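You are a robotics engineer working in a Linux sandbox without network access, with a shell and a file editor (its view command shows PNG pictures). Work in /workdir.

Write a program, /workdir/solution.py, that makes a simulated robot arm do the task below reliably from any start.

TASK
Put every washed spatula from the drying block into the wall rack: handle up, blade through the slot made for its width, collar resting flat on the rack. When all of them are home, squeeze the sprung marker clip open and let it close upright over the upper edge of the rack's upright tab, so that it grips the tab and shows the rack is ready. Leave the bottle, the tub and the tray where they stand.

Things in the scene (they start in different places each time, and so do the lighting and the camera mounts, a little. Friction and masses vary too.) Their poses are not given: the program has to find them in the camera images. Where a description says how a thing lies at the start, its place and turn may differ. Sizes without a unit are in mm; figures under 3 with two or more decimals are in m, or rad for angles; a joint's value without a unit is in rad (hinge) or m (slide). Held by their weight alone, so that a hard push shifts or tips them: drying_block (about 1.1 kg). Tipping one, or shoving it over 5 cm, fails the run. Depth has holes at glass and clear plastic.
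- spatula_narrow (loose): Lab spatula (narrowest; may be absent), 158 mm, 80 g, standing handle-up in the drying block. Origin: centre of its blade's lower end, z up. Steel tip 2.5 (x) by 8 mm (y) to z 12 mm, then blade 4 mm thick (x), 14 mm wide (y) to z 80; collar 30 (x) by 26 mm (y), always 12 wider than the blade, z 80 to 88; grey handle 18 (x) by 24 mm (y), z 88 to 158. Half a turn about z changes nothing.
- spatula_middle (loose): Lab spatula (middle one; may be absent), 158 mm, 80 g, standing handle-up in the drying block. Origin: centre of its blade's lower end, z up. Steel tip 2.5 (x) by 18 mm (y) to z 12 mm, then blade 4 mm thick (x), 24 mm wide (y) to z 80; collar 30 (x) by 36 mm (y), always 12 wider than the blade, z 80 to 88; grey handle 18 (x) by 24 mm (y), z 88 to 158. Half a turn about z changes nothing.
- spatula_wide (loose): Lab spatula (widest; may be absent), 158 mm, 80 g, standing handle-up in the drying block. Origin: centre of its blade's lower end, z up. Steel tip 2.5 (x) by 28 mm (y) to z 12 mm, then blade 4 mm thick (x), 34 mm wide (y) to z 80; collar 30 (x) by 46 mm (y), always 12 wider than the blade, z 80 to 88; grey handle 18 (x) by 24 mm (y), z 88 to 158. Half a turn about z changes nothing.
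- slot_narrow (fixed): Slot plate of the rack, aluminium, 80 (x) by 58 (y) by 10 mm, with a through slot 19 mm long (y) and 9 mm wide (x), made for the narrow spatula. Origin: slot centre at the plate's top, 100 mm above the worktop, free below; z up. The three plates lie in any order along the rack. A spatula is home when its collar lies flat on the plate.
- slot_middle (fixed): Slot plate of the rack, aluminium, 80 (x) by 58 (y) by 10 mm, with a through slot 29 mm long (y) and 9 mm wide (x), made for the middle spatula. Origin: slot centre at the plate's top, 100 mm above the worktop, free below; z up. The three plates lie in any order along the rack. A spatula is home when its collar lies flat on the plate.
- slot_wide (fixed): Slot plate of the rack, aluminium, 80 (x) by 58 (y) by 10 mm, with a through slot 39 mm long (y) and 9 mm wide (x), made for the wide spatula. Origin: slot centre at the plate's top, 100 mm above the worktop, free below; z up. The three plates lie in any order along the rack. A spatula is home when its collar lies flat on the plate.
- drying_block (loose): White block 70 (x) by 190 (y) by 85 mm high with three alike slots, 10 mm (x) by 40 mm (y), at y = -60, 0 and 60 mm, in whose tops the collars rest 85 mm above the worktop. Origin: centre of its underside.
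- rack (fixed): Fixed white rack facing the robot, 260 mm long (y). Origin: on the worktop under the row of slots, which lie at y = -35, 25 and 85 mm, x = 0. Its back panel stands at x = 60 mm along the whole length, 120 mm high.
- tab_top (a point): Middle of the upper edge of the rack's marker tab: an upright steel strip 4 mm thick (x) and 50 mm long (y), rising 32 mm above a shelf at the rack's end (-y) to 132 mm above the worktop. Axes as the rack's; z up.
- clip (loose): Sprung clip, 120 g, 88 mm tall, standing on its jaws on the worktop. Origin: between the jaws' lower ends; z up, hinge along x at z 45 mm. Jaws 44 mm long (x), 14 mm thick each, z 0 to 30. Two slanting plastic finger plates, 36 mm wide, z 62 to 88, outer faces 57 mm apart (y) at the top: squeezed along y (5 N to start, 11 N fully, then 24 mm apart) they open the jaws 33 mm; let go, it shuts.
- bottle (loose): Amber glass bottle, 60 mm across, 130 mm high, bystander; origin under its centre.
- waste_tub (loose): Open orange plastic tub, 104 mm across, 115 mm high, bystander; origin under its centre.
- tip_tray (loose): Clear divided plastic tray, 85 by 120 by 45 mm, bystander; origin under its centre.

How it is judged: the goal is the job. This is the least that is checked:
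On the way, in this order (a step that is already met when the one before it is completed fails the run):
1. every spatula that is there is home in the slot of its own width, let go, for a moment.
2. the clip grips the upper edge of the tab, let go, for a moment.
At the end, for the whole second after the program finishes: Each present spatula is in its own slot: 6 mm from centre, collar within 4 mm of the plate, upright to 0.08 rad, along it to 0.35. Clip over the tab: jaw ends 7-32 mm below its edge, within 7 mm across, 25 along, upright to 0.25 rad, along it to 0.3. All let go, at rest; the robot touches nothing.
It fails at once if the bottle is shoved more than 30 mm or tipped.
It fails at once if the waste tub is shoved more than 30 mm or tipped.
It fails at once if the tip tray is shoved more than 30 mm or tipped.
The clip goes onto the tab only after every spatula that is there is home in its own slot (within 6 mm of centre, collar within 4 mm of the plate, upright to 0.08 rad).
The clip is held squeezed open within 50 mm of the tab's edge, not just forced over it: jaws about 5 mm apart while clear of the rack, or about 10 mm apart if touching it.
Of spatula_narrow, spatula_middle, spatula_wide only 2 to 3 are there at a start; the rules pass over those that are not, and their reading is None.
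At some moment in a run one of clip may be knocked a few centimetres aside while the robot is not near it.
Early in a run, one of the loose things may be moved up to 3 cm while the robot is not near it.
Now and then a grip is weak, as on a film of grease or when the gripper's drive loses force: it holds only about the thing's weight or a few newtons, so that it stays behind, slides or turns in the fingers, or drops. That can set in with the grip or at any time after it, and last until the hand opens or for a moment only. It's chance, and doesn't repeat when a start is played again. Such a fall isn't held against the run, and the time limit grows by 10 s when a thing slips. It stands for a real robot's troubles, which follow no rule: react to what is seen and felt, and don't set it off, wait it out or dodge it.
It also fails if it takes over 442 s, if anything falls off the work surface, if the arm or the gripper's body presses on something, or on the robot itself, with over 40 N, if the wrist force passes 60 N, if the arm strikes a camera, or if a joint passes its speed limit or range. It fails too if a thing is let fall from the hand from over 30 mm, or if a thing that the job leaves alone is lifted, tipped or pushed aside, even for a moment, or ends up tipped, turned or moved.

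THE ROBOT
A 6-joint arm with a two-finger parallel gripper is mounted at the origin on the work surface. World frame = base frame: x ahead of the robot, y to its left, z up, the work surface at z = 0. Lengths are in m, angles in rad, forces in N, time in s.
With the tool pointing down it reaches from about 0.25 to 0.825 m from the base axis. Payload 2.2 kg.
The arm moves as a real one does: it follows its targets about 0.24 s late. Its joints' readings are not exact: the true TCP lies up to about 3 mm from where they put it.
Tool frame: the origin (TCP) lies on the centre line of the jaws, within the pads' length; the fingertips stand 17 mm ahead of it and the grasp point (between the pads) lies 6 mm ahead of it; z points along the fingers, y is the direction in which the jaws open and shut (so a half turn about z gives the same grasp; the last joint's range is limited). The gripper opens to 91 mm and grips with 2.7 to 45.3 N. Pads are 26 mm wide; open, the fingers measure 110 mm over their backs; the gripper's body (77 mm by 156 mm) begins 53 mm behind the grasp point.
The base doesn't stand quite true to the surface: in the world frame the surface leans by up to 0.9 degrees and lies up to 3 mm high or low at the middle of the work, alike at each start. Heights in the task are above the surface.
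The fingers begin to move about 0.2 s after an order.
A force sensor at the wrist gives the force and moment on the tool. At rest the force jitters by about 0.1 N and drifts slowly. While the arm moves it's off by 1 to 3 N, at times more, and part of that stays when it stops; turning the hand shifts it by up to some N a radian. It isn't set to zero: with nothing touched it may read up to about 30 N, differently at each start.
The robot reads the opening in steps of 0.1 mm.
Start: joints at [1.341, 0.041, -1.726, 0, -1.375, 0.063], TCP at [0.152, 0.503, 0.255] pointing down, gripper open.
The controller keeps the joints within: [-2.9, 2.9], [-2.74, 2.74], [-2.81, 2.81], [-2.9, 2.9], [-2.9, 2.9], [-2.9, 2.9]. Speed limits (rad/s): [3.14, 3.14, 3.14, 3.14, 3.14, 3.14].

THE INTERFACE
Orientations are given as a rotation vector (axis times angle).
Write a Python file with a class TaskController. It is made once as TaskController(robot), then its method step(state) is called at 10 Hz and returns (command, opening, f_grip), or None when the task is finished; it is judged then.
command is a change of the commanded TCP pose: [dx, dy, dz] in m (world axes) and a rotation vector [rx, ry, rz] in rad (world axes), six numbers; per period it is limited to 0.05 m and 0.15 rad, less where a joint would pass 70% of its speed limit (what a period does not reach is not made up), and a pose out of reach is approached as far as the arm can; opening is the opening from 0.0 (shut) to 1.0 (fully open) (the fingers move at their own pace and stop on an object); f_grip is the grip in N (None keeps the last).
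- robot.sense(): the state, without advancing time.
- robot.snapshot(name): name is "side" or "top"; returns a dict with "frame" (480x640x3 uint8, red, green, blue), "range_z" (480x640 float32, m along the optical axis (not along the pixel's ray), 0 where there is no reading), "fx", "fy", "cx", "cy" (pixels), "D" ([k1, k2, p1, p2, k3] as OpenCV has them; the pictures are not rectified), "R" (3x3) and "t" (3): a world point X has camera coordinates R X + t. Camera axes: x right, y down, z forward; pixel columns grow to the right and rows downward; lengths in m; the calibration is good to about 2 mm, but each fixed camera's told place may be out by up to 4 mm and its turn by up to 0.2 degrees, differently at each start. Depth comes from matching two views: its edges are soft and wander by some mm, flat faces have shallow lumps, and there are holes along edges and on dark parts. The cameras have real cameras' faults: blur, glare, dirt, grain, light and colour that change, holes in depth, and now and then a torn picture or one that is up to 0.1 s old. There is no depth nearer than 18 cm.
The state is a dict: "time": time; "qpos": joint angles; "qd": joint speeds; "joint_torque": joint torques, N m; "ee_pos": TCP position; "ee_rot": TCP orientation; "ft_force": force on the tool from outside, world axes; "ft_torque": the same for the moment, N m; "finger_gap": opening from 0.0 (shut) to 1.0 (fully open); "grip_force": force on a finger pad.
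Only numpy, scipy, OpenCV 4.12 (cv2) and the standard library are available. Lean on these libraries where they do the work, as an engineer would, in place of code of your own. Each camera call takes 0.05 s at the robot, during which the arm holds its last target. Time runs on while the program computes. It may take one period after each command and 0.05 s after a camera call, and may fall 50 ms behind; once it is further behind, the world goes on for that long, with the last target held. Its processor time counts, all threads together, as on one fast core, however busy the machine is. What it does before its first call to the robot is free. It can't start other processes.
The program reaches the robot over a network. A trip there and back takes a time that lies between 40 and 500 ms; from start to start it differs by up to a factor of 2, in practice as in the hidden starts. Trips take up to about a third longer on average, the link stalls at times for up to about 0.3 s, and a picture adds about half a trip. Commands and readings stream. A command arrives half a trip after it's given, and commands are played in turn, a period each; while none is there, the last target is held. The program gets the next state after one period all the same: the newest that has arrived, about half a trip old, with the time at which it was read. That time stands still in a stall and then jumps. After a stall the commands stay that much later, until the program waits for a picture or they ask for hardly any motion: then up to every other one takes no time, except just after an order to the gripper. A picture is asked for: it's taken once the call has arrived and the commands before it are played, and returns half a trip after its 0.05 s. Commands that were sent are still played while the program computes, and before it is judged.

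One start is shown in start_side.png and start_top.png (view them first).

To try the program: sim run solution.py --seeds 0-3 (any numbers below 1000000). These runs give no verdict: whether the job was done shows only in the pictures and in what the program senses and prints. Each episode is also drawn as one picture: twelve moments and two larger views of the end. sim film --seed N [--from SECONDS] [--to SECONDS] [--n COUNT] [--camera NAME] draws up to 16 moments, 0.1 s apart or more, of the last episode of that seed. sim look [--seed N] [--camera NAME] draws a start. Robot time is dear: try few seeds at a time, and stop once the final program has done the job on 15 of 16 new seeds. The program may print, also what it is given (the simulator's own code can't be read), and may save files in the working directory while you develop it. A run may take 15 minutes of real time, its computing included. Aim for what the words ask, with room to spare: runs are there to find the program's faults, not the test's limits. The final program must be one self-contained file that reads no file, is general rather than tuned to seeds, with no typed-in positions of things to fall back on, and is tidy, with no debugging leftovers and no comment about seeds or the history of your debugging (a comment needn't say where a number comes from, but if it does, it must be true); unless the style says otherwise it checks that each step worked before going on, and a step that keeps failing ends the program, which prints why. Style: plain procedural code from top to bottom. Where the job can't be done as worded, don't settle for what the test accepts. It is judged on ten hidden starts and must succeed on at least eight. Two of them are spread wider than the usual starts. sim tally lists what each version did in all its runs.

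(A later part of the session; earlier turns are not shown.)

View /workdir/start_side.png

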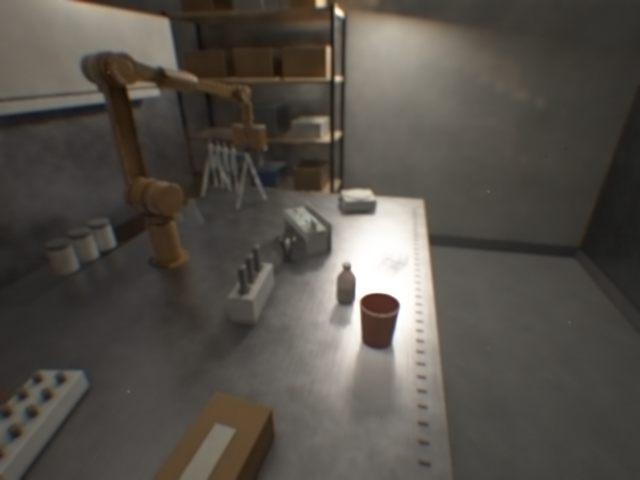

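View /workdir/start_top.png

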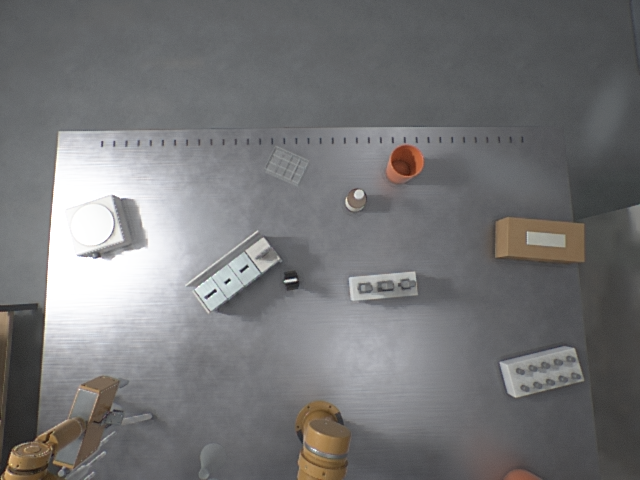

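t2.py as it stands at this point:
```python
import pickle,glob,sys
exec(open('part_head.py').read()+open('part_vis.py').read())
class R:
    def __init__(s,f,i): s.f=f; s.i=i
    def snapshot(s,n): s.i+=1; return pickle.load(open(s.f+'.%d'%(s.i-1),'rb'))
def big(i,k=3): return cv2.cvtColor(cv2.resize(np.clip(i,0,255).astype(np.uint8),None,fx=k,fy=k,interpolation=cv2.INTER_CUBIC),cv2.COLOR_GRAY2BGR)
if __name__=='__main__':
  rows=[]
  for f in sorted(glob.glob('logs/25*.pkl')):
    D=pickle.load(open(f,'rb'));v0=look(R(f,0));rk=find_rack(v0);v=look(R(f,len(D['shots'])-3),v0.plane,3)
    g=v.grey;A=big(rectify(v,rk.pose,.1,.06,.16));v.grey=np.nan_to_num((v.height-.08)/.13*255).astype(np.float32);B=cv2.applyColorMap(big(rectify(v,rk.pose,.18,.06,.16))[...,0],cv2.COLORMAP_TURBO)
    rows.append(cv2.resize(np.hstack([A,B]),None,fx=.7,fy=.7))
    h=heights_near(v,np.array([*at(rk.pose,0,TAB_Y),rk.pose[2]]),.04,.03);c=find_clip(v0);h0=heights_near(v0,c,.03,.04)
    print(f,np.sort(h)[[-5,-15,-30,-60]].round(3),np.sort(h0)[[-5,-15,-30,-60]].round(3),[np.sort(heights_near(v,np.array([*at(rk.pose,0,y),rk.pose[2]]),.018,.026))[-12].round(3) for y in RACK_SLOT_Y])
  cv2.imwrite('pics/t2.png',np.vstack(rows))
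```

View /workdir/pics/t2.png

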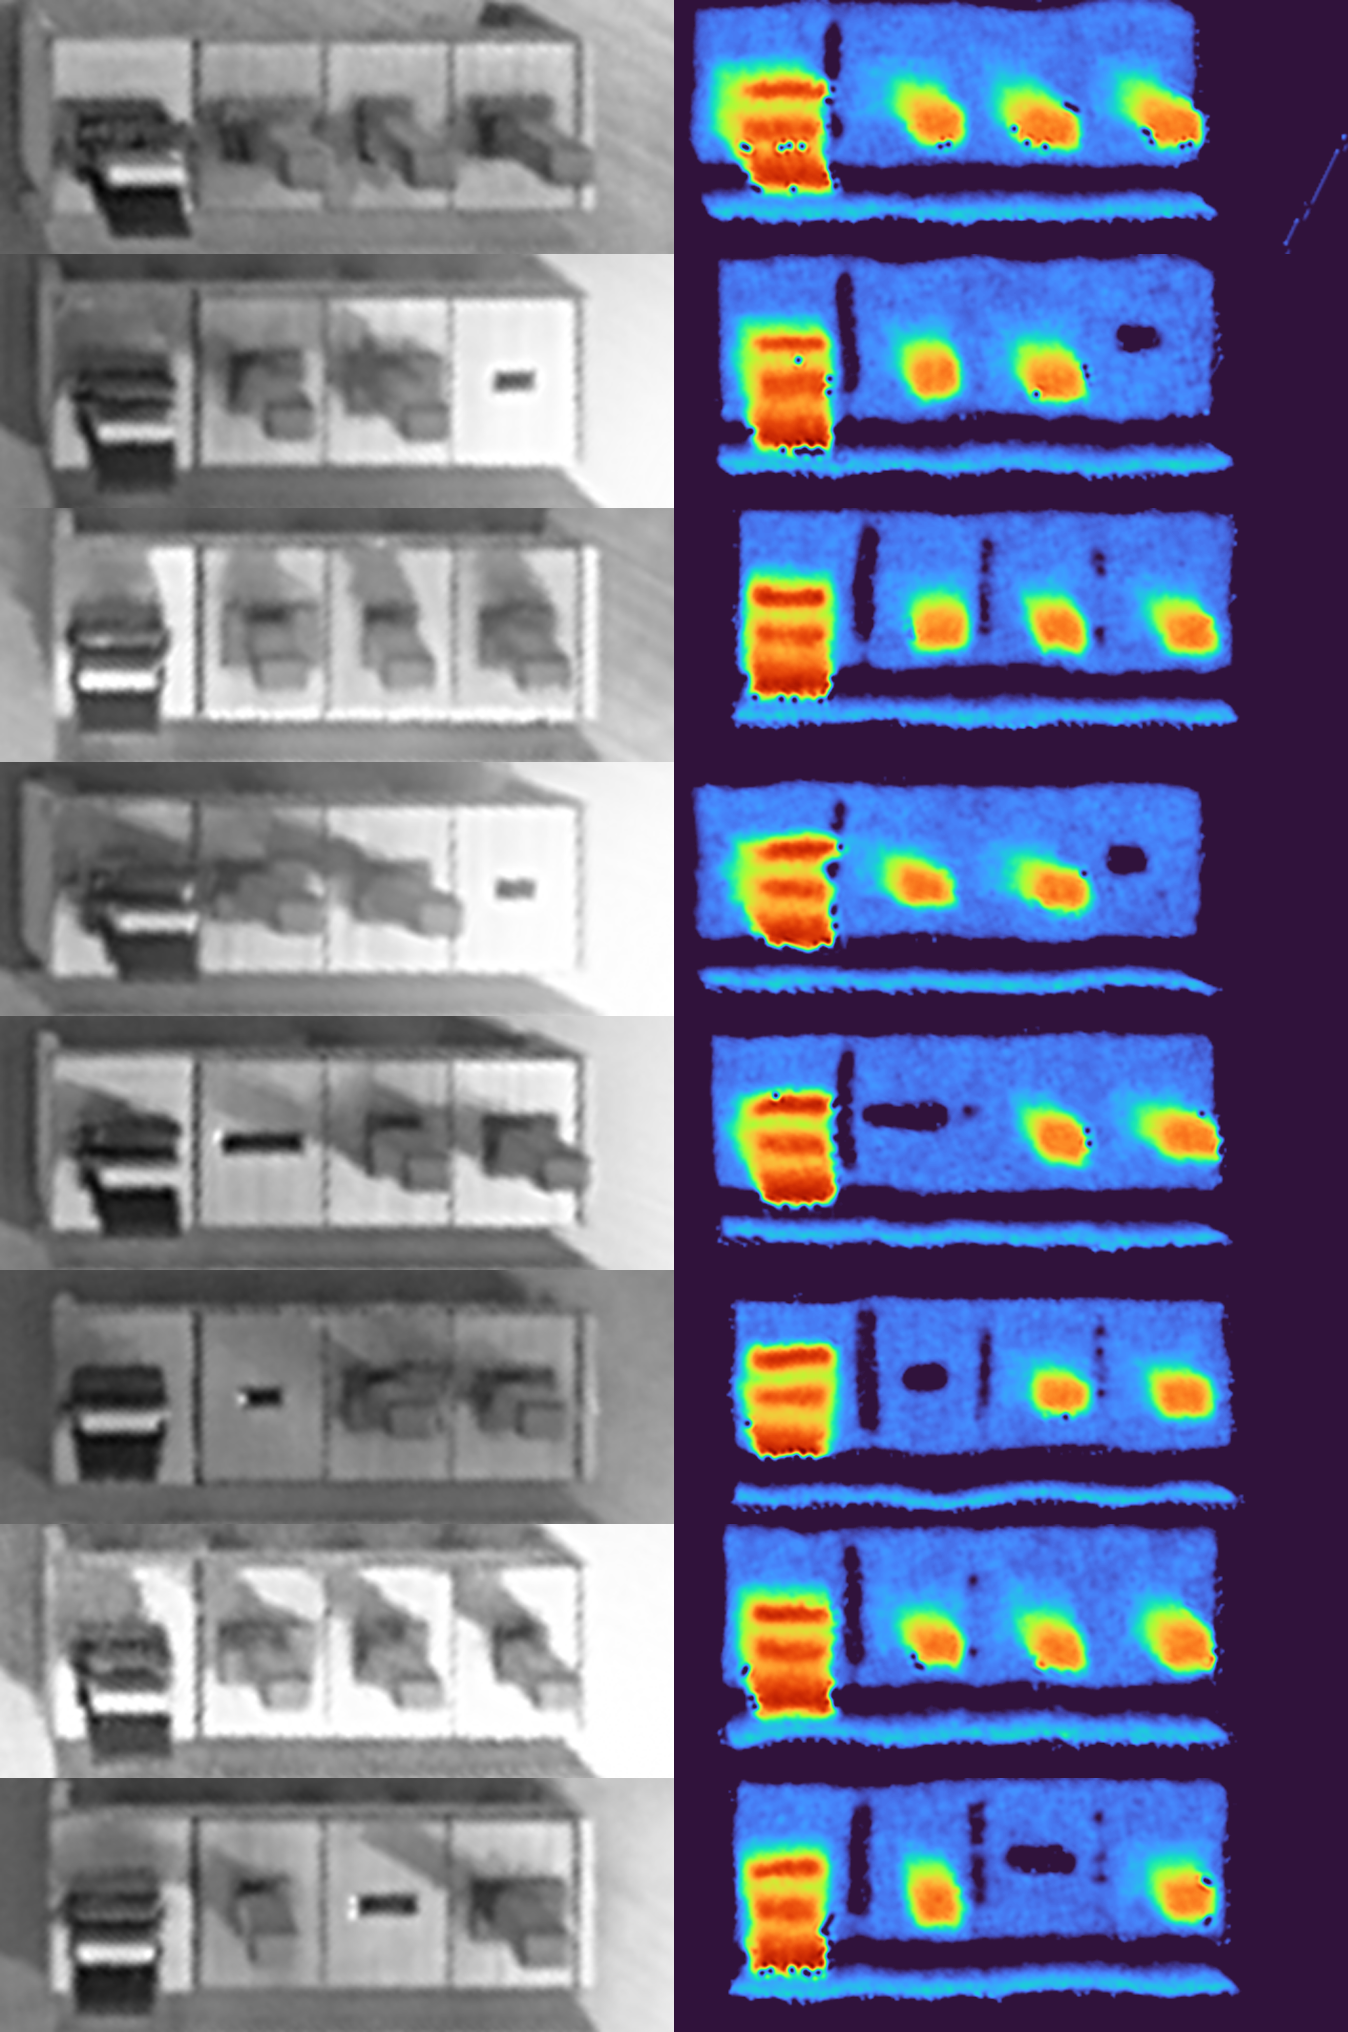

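```bash
cd /workdir; cat > t3.py <<'E'
from t2 import *
np.set_printoptions(precision=2,suppress=True,linewidth=200)
for f in sorted(glob.glob('logs/2*.pkl')):
  try:
    D=pickle.load(open(f,'rb'));v0=look(R(f,0));rk=find_rack(v0);v=look(R(f,len(D['shots'])-6),v0.plane,3)
  except Exception as e: continue
  b=find_block(v0)
  L=D['log']; rel=[i for i in range(1,len(L)) if L[i-1][3]==0 and L[i][3]==0.05 and L[i][0]['finger_gap']>.1]
  out=[]
  for i in rel:
    p=turn(-rk.pose[2])@(L[i][0]['ee_pos'][:2]-D['offset'][:2]-rk.pose[:2]);k=np.argmin(abs(np.array(rk.slot_y)-p[1]))
    s=np.array([*at(rk.pose,0,rk.slot_y[k]),rk.pose[2]]);m=match_spatula(v,s,PLATE_TOP,(.009,SLOT_LENGTH[k]))
    q=turn(-s[2])@(m[k][1]-s[:2])*1000
    out.append('k%d hand %s seen %s e %.1f sc %s'%(k,(p-[0,rk.slot_y[k]])*1000,q,q[1]-(p[1]-rk.slot_y[k])*1000,np.array([a[0] for a in m])))
  print(f,D['offset']*1000,'plane',v0.plane*1000,'block',b,'rack',rk.pose);print('   '+'\n   '.join(out))
E
python3 t3.py
```

```text
logs/24973593448.pkl [-5.29 -3.18  0.61] plane [-5.05 -5.08 -0.27] block [ 0.49 -0.34 -1.11] rack [0.47 0.38 0.36]
   k2 hand [ 0.94 -3.56] seen [ 0.6 -0.6] e 3.0 sc [0.44 0.54 0.6 ]
   k1 hand [ 0.92 -3.69] seen [0.6 0.4] e 4.1 sc [0.48 0.62 0.62]
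   k0 hand [-0.13 -0.27] seen [-0.4  2.6] e 2.9 sc [0.52 0.49 0.44]
logs/24973637310.pkl [ 1.3  -6.15 -0.68] plane [-6.11 -2.51  0.88] block [ 0.57 -0.27 -0.53] rack [0.54 0.35 0.44]
   k2 hand [0.73 0.38] seen [-1.8 -8.2] e -8.6 sc [0.23 0.31 0.43]
   k1 hand [0.73 0.34] seen [-0.4  0.2] e -0.1 sc [0.19 0.37 0.37]
   k0 hand [0.73 1.  ] seen [1.4 0.4] e -0.6 sc [0.35 0.3  0.26]
logs/24973780359.pkl [-5.95 -1.19 -4.13] plane [-2.52 -6.22  3.66] block [ 0.4  -0.34 -0.74] rack [0.45 0.27 0.45]
   k2 hand [ 0.72 -0.1 ] seen [-0.6  1.6] e 1.7 sc [0.45 0.43 0.44]
   k1 hand [ 0.92 -0.55] seen [ 0.6 -0.2] e 0.4 sc [0.42 0.6  0.42]
   k0 hand [ 0.84 -0.09] seen [1.  1.4] e 1.5 sc [0.55 0.43 0.37]
logs/25193815299.pkl [ 1.96 -0.51  1.82] plane [-4.7  -9.88 -0.37] block [ 0.51 -0.18 -0.24] rack [0.5  0.42 0.54]
   k2 hand [ 0.49 -0.25] seen [ -5.4 -10.8] e -10.5 sc [0.15 0.19 0.2 ]
   k1 hand [-0.86 -4.73] seen [-1.6 -7.4] e -2.7 sc [0.36 0.52 0.59]
   k0 hand [ 0.13 -4.47] seen [-7.4 -9.8] e -5.3 sc [0.36 0.34 0.37]
logs/25193815321.pkl [1.06 0.39 0.53] plane [-6.09 -7.22  0.83] block [ 0.5  -0.16 -0.17] rack [0.51 0.34 0.56]
   k2 hand [-0.14 -0.35] seen [-0.   0.6] e 0.9 sc [0.24 0.32 0.46]
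   k1 hand [-0.9  -0.33] seen [-0.2 -0.4] e -0.1 sc [0.38 0.58 0.33]
logs/25193832827.pkl [-2.29 -0.67  0.95] plane [-4.6  -5.82 -0.8 ] block [ 0.56 -0.24 -0.74] rack [0.56 0.26 0.51]
   k2 hand [ 0.76 -0.26] seen [-0.6  2.2] e 2.5 sc [0.25 0.36 0.53]
   k1 hand [ 0.75 -3.56] seen [ 0.2 -0.6] e 3.0 sc [0.37 0.55 0.42]
   k0 hand [ 0.58 -4.32] seen [ 1.  -0.6] e 3.7 sc [0.67 0.41 0.43]
logs/25193903753.pkl [-1.83 -0.2   1.98] plane [-4.4  -8.59 -1.01] block [ 0.53 -0.26 -0.  ] rack [0.47 0.38 0.35]
   k2 hand [-0.18 -8.19] seen [ -0.8 -10.6] e -2.4 sc [0.37 0.37 0.45]
   k1 hand [ 1.04 -4.15] seen [ 0.6 -0.6] e 3.6 sc [0.45 0.61 0.51]
logs/25299387828.pkl [0.75 0.18 2.21] plane [-3.02 -7.41 -2.36] block [ 0.55 -0.31 -0.7 ] rack [0.47 0.29 0.4 ]
   k1 hand [ 0.74 -0.04] seen [0.6 1.2] e 1.2 sc [0.53 0.65 0.61]
   k0 hand [0.69 0.  ] seen [-0.2  0.4] e 0.4 sc [0.48 0.38 0.3 ]
logs/25322588194.pkl [-1.39  1.3  -2.75] plane [-4.94 -6.2   3.41] block [ 0.38 -0.25 -0.58] rack [0.47 0.2  0.62]
   k2 hand [ 0.11 -0.24] seen [0.  0.8] e 1.0 sc [0.29 0.41 0.48]
   k1 hand [ 0.19 -0.33] seen [ 0.8 -1.8] e -1.5 sc [0.41 0.54 0.44]
logs/25332747490.pkl [-6.44 -0.99 -3.11] plane [-4.67 -6.82  3.5 ] block [ 0.59 -0.26 -0.16] rack [0.57 0.31 0.43]
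   k2 hand [ 0.35 -0.33] seen [-1.4  0.4] e 0.7 sc [0.24 0.29 0.52]
   k1 hand [ 0.41 -0.27] seen [-1.4 -0.4] e -0.1 sc [0.48 0.49 0.4 ]
   k0 hand [ 0.47 -0.01] seen [3.4 0.8] e 0.8 sc [0.42 0.27 0.29]
logs/25336431455.pkl [-1.16  0.04 -0.64] plane [-5.71 -3.91  1.07] block [ 0.47 -0.19 -0.85] rack [0.59 0.27 0.6 ]
   k2 hand [0.33 0.25] seen [-0.4  0.6] e 0.4 sc [0.2  0.22 0.22]
   k0 hand [0.32 0.13] seen [-0.4  1. ] e 0.9 sc [0.19 0.17 0.36]
```

```bash
cd /workdir; cat > top_test.py <<'E'

def topple(arm, spot, yaw, dirn):
    yield from move(arm, world(arm, spot, height_now(arm)), hand_down(arm, spot, yaw))
    force = yield from arrive(arm, world(arm, spot, HANDLE_HOLD + .012))
    yield from lower(arm, [(.02, .005)], force)
    arm.grip = 3
    yield from move(arm, arm.pos + .02 * level(arm, yaw + dirn) - [0, 0, .003])
    yield from fingers(arm, .08)
    yield from rise(arm, TRAVEL_HEIGHT)
def run_job(arm):
    arm.pos, arm.rot = arm.state["ee_pos"], Rotation.from_rotvec(arm.state["ee_rot"])
    view = look(arm.robot, None, 3); block = find_block(view); arm.plane, arm.eye = view.plane, view.eye
    sp = find_spatulas(view, block, [0, 1, 2], np.zeros((3, 3)))
    for k, spot, yaw, d in zip(sp, ([.33, .13], [.36, -.06], [.55,.1]), (0.3, 1.3, 0), (0, 0, 1.57)):
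        yield from take_spatula(arm, sp[k], BLOCK_TOP); print(k)
        yield from topple(arm, np.array(spot), yaw, d)
    yield from look_from_beside(arm, block[:2], .17); look(arm.robot, arm.plane, 2); arm.robot.snapshot('side')
E
cat solution.py top_test.py dev_tail.py > dev2.py; sim run dev2.py --seeds 1
```

```bash
cd /workdir; cat > t4.py <<'E'
from t2 import *
import t2
np.set_printoptions(precision=2,suppress=True,linewidth=200)
cases=[]
class R0:
    def __init__(s,f): s.d=pickle.load(open(f,'rb'))['top']; s.i=0
    def snapshot(s,n): s.i+=1; return s.d[s.i%len(s.d)]
views=[look(R0(f)) for f in sorted(glob.glob('data/c*.pkl'))]
for f in sorted(glob.glob('logs/2[45]*.pkl'))[:13]:
    try: v0=look(R(f,0)); views.append(look(R(f,5),v0.plane,3))
    except Exception: pass
for v in views:
    b=find_block(v)
    if b is None: continue
    ev=np.zeros((3,3));sp=find_spatulas(v,b,[0,1,2],ev)
    for k,p in sp.items():
        y=BLOCK_SLOT_Y[np.argmin([np.linalg.norm(at(b,0,y)-p[:2]) for y in BLOCK_SLOT_Y])]
        cases.append((v,np.array([*at(b,0,y),b[2]]),k))
def ms(view,pose,ws,sig,log,wh,cy):
    seat=BLOCK_TOP
    det=lambda i:i-cv2.GaussianBlur(i,(0,0),sig)
    im=rectify(view,pose,seat,.03,.042); im=det(np.log(im+20) if log else im);out=[]
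    S=lambda b:silhouette(view,pose,seat,.03,.042,b)
    for w in BLADE_WIDTH:
        h=[(0,0,.018,.024,seat,seat+.078)];body=[(0,0,.03,w+.012,seat,seat+.008)]+h
        al=S(body+[(0,0,.01,.04,seat,seat)]);bd=S(body)
        t=det(-(bd+ws*(al-bd)-wh*S(h)))[7:-7,cy:-cy]
        out.append(match(im,t)[0])
    return np.array(out)
print(len(cases))
for ws,sig,log,wh,cy in itertools.product((1,1.5),(4,7),(0,1),(0,.25),(13,)):
    m=[]
    for v,p,k in cases:
        s=ms(v,p,ws,sig,log,wh,cy);m.append(s[k]-np.delete(s,k).max())
    print(ws,sig,log,wh,cy,np.sort(m)[:6],np.mean(m).round(3),(np.mean(m)/np.std(m)).round(2))
E
python3 t4.py
```

```text
seed 1: ran (95.62 s, 0.16 s of it while the program computed)
  peaks (forces smoothed over 0.04 s; joint_speed as a share of its limit): {'wrist_N': 20.86, 'joint_speed': 0.3}
  printed:
    /workdir/logs/25597954555.pkl
    grip 0.01795486202365309 [ 0.6824 -0.3785  0.025 ]
    0
    grip 0.01781236311870346 [0.2992 0.0272 0.4175]
    2
    grip 0.01781236311870346 [-0.0252 -0.0314 -0.669 ]
    1
seed 1 drawn, picture: /workdir/pics/film_25_1.png
1 run
```

```text
54
1 4 0 0 13 [-0.08  0.03  0.08  0.09  0.09  0.09] 0.174 2.16
1 4 0 0.25 13 [-0.05  0.06  0.08  0.08  0.09  0.09] 0.183 2.33
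1 4 1 0 13 [-0.05  0.06  0.07  0.07  0.08  0.08] 0.167 2.25
1 4 1 0.25 13 [-0.01  0.07  0.08  0.08  0.09  0.09] 0.175 2.4
1 7 0 0 13 [-0.06  0.01  0.05  0.09  0.09  0.09] 0.155 2.01
1 7 0 0.25 13 [-0.02  0.06  0.07  0.08  0.09  0.09] 0.165 2.55
1 7 1 0 13 [-0.03  0.04  0.06  0.08  0.09  0.09] 0.157 2.23
1 7 1 0.25 13 [0.01 0.07 0.08 0.08 0.09 0.1 ] 0.166 2.78
1.5 4 0 0 13 [-0.06  0.05  0.06  0.1   0.11  0.11] 0.179 2.31
1.5 4 0 0.25 13 [-0.05  0.05  0.06  0.1   0.1   0.11] 0.186 2.45
1.5 4 1 0 13 [-0.02  0.07  0.08  0.1   0.11  0.11] 0.172 2.39
1.5 4 1 0.25 13 [0.   0.05 0.08 0.1  0.11 0.11] 0.179 2.58
1.5 7 0 0 13 [-0.05  0.03  0.04  0.08  0.09  0.09] 0.158 2.1
1.5 7 0 0.25 13 [-0.04  0.04  0.05  0.09  0.09  0.1 ] 0.165 2.44
1.5 7 1 0 13 [-0.01  0.05  0.07  0.08  0.09  0.09] 0.159 2.39
1.5 7 1 0.25 13 [0.01 0.05 0.08 0.09 0.09 0.1 ] 0.165 2.74
```

```bash
cd /workdir; cat > t5.py <<'E'
from t2 import *
f='logs/25597954555.pkl';v0=look(R(f,0),None,3);v=look(R(f,3),v0.plane,5)
p=np.array([.45,0.05,0]);A=big(rectify(v,p,.02,.25,.3),2)
for b in blobs(v,.009,.3): print(b.pose.round(3),round(b.width,3),round(b.length,3),len(b.heights),b.heights.max().round(3))
v.grey=np.nan_to_num((v.height+.01)/.05*255).astype(np.float32);B=cv2.applyColorMap(big(rectify(v,p,.02,.25,.3),2)[...,0],cv2.COLORMAP_TURBO)
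cv2.imwrite('pics/t5.png',np.vstack([A,B]))
E
python3 t5.py
```

View /workdir/pics/t5.png

```text
[ 0.77  -0.231  0.755] 0.118 0.148 951 0.109
[ 0.713 -0.098  1.225] 0.03 0.07 90 0.133
[ 0.678 -0.088 -0.398] 0.028 0.06 71 0.06
[0.568 0.324 0.405] 0.181 0.397 4038 0.128
[ 0.575 -0.279 -0.554] 0.103 0.214 1949 0.09
[ 0.6    0.63  -1.311] 0.067 0.099 739 0.071
[ 0.518 -0.422  0.958] 0.007 0.021 34 0.299
[ 0.439 -0.081  0.754] 0.051 0.07 329 0.085
[ 0.371  0.121 -0.793] 0.029 0.159 332 0.031
[ 0.384  0.032 -0.365] 0.048 0.158 516 0.031
[ 0.34  -0.493  0.057] 0.049 0.151 34 0.283
[ 0.251 -0.435 -0.513] 0.096 0.128 65 0.277
[ 0.157 -0.604  0.002] 0.074 0.093 905 0.073
```

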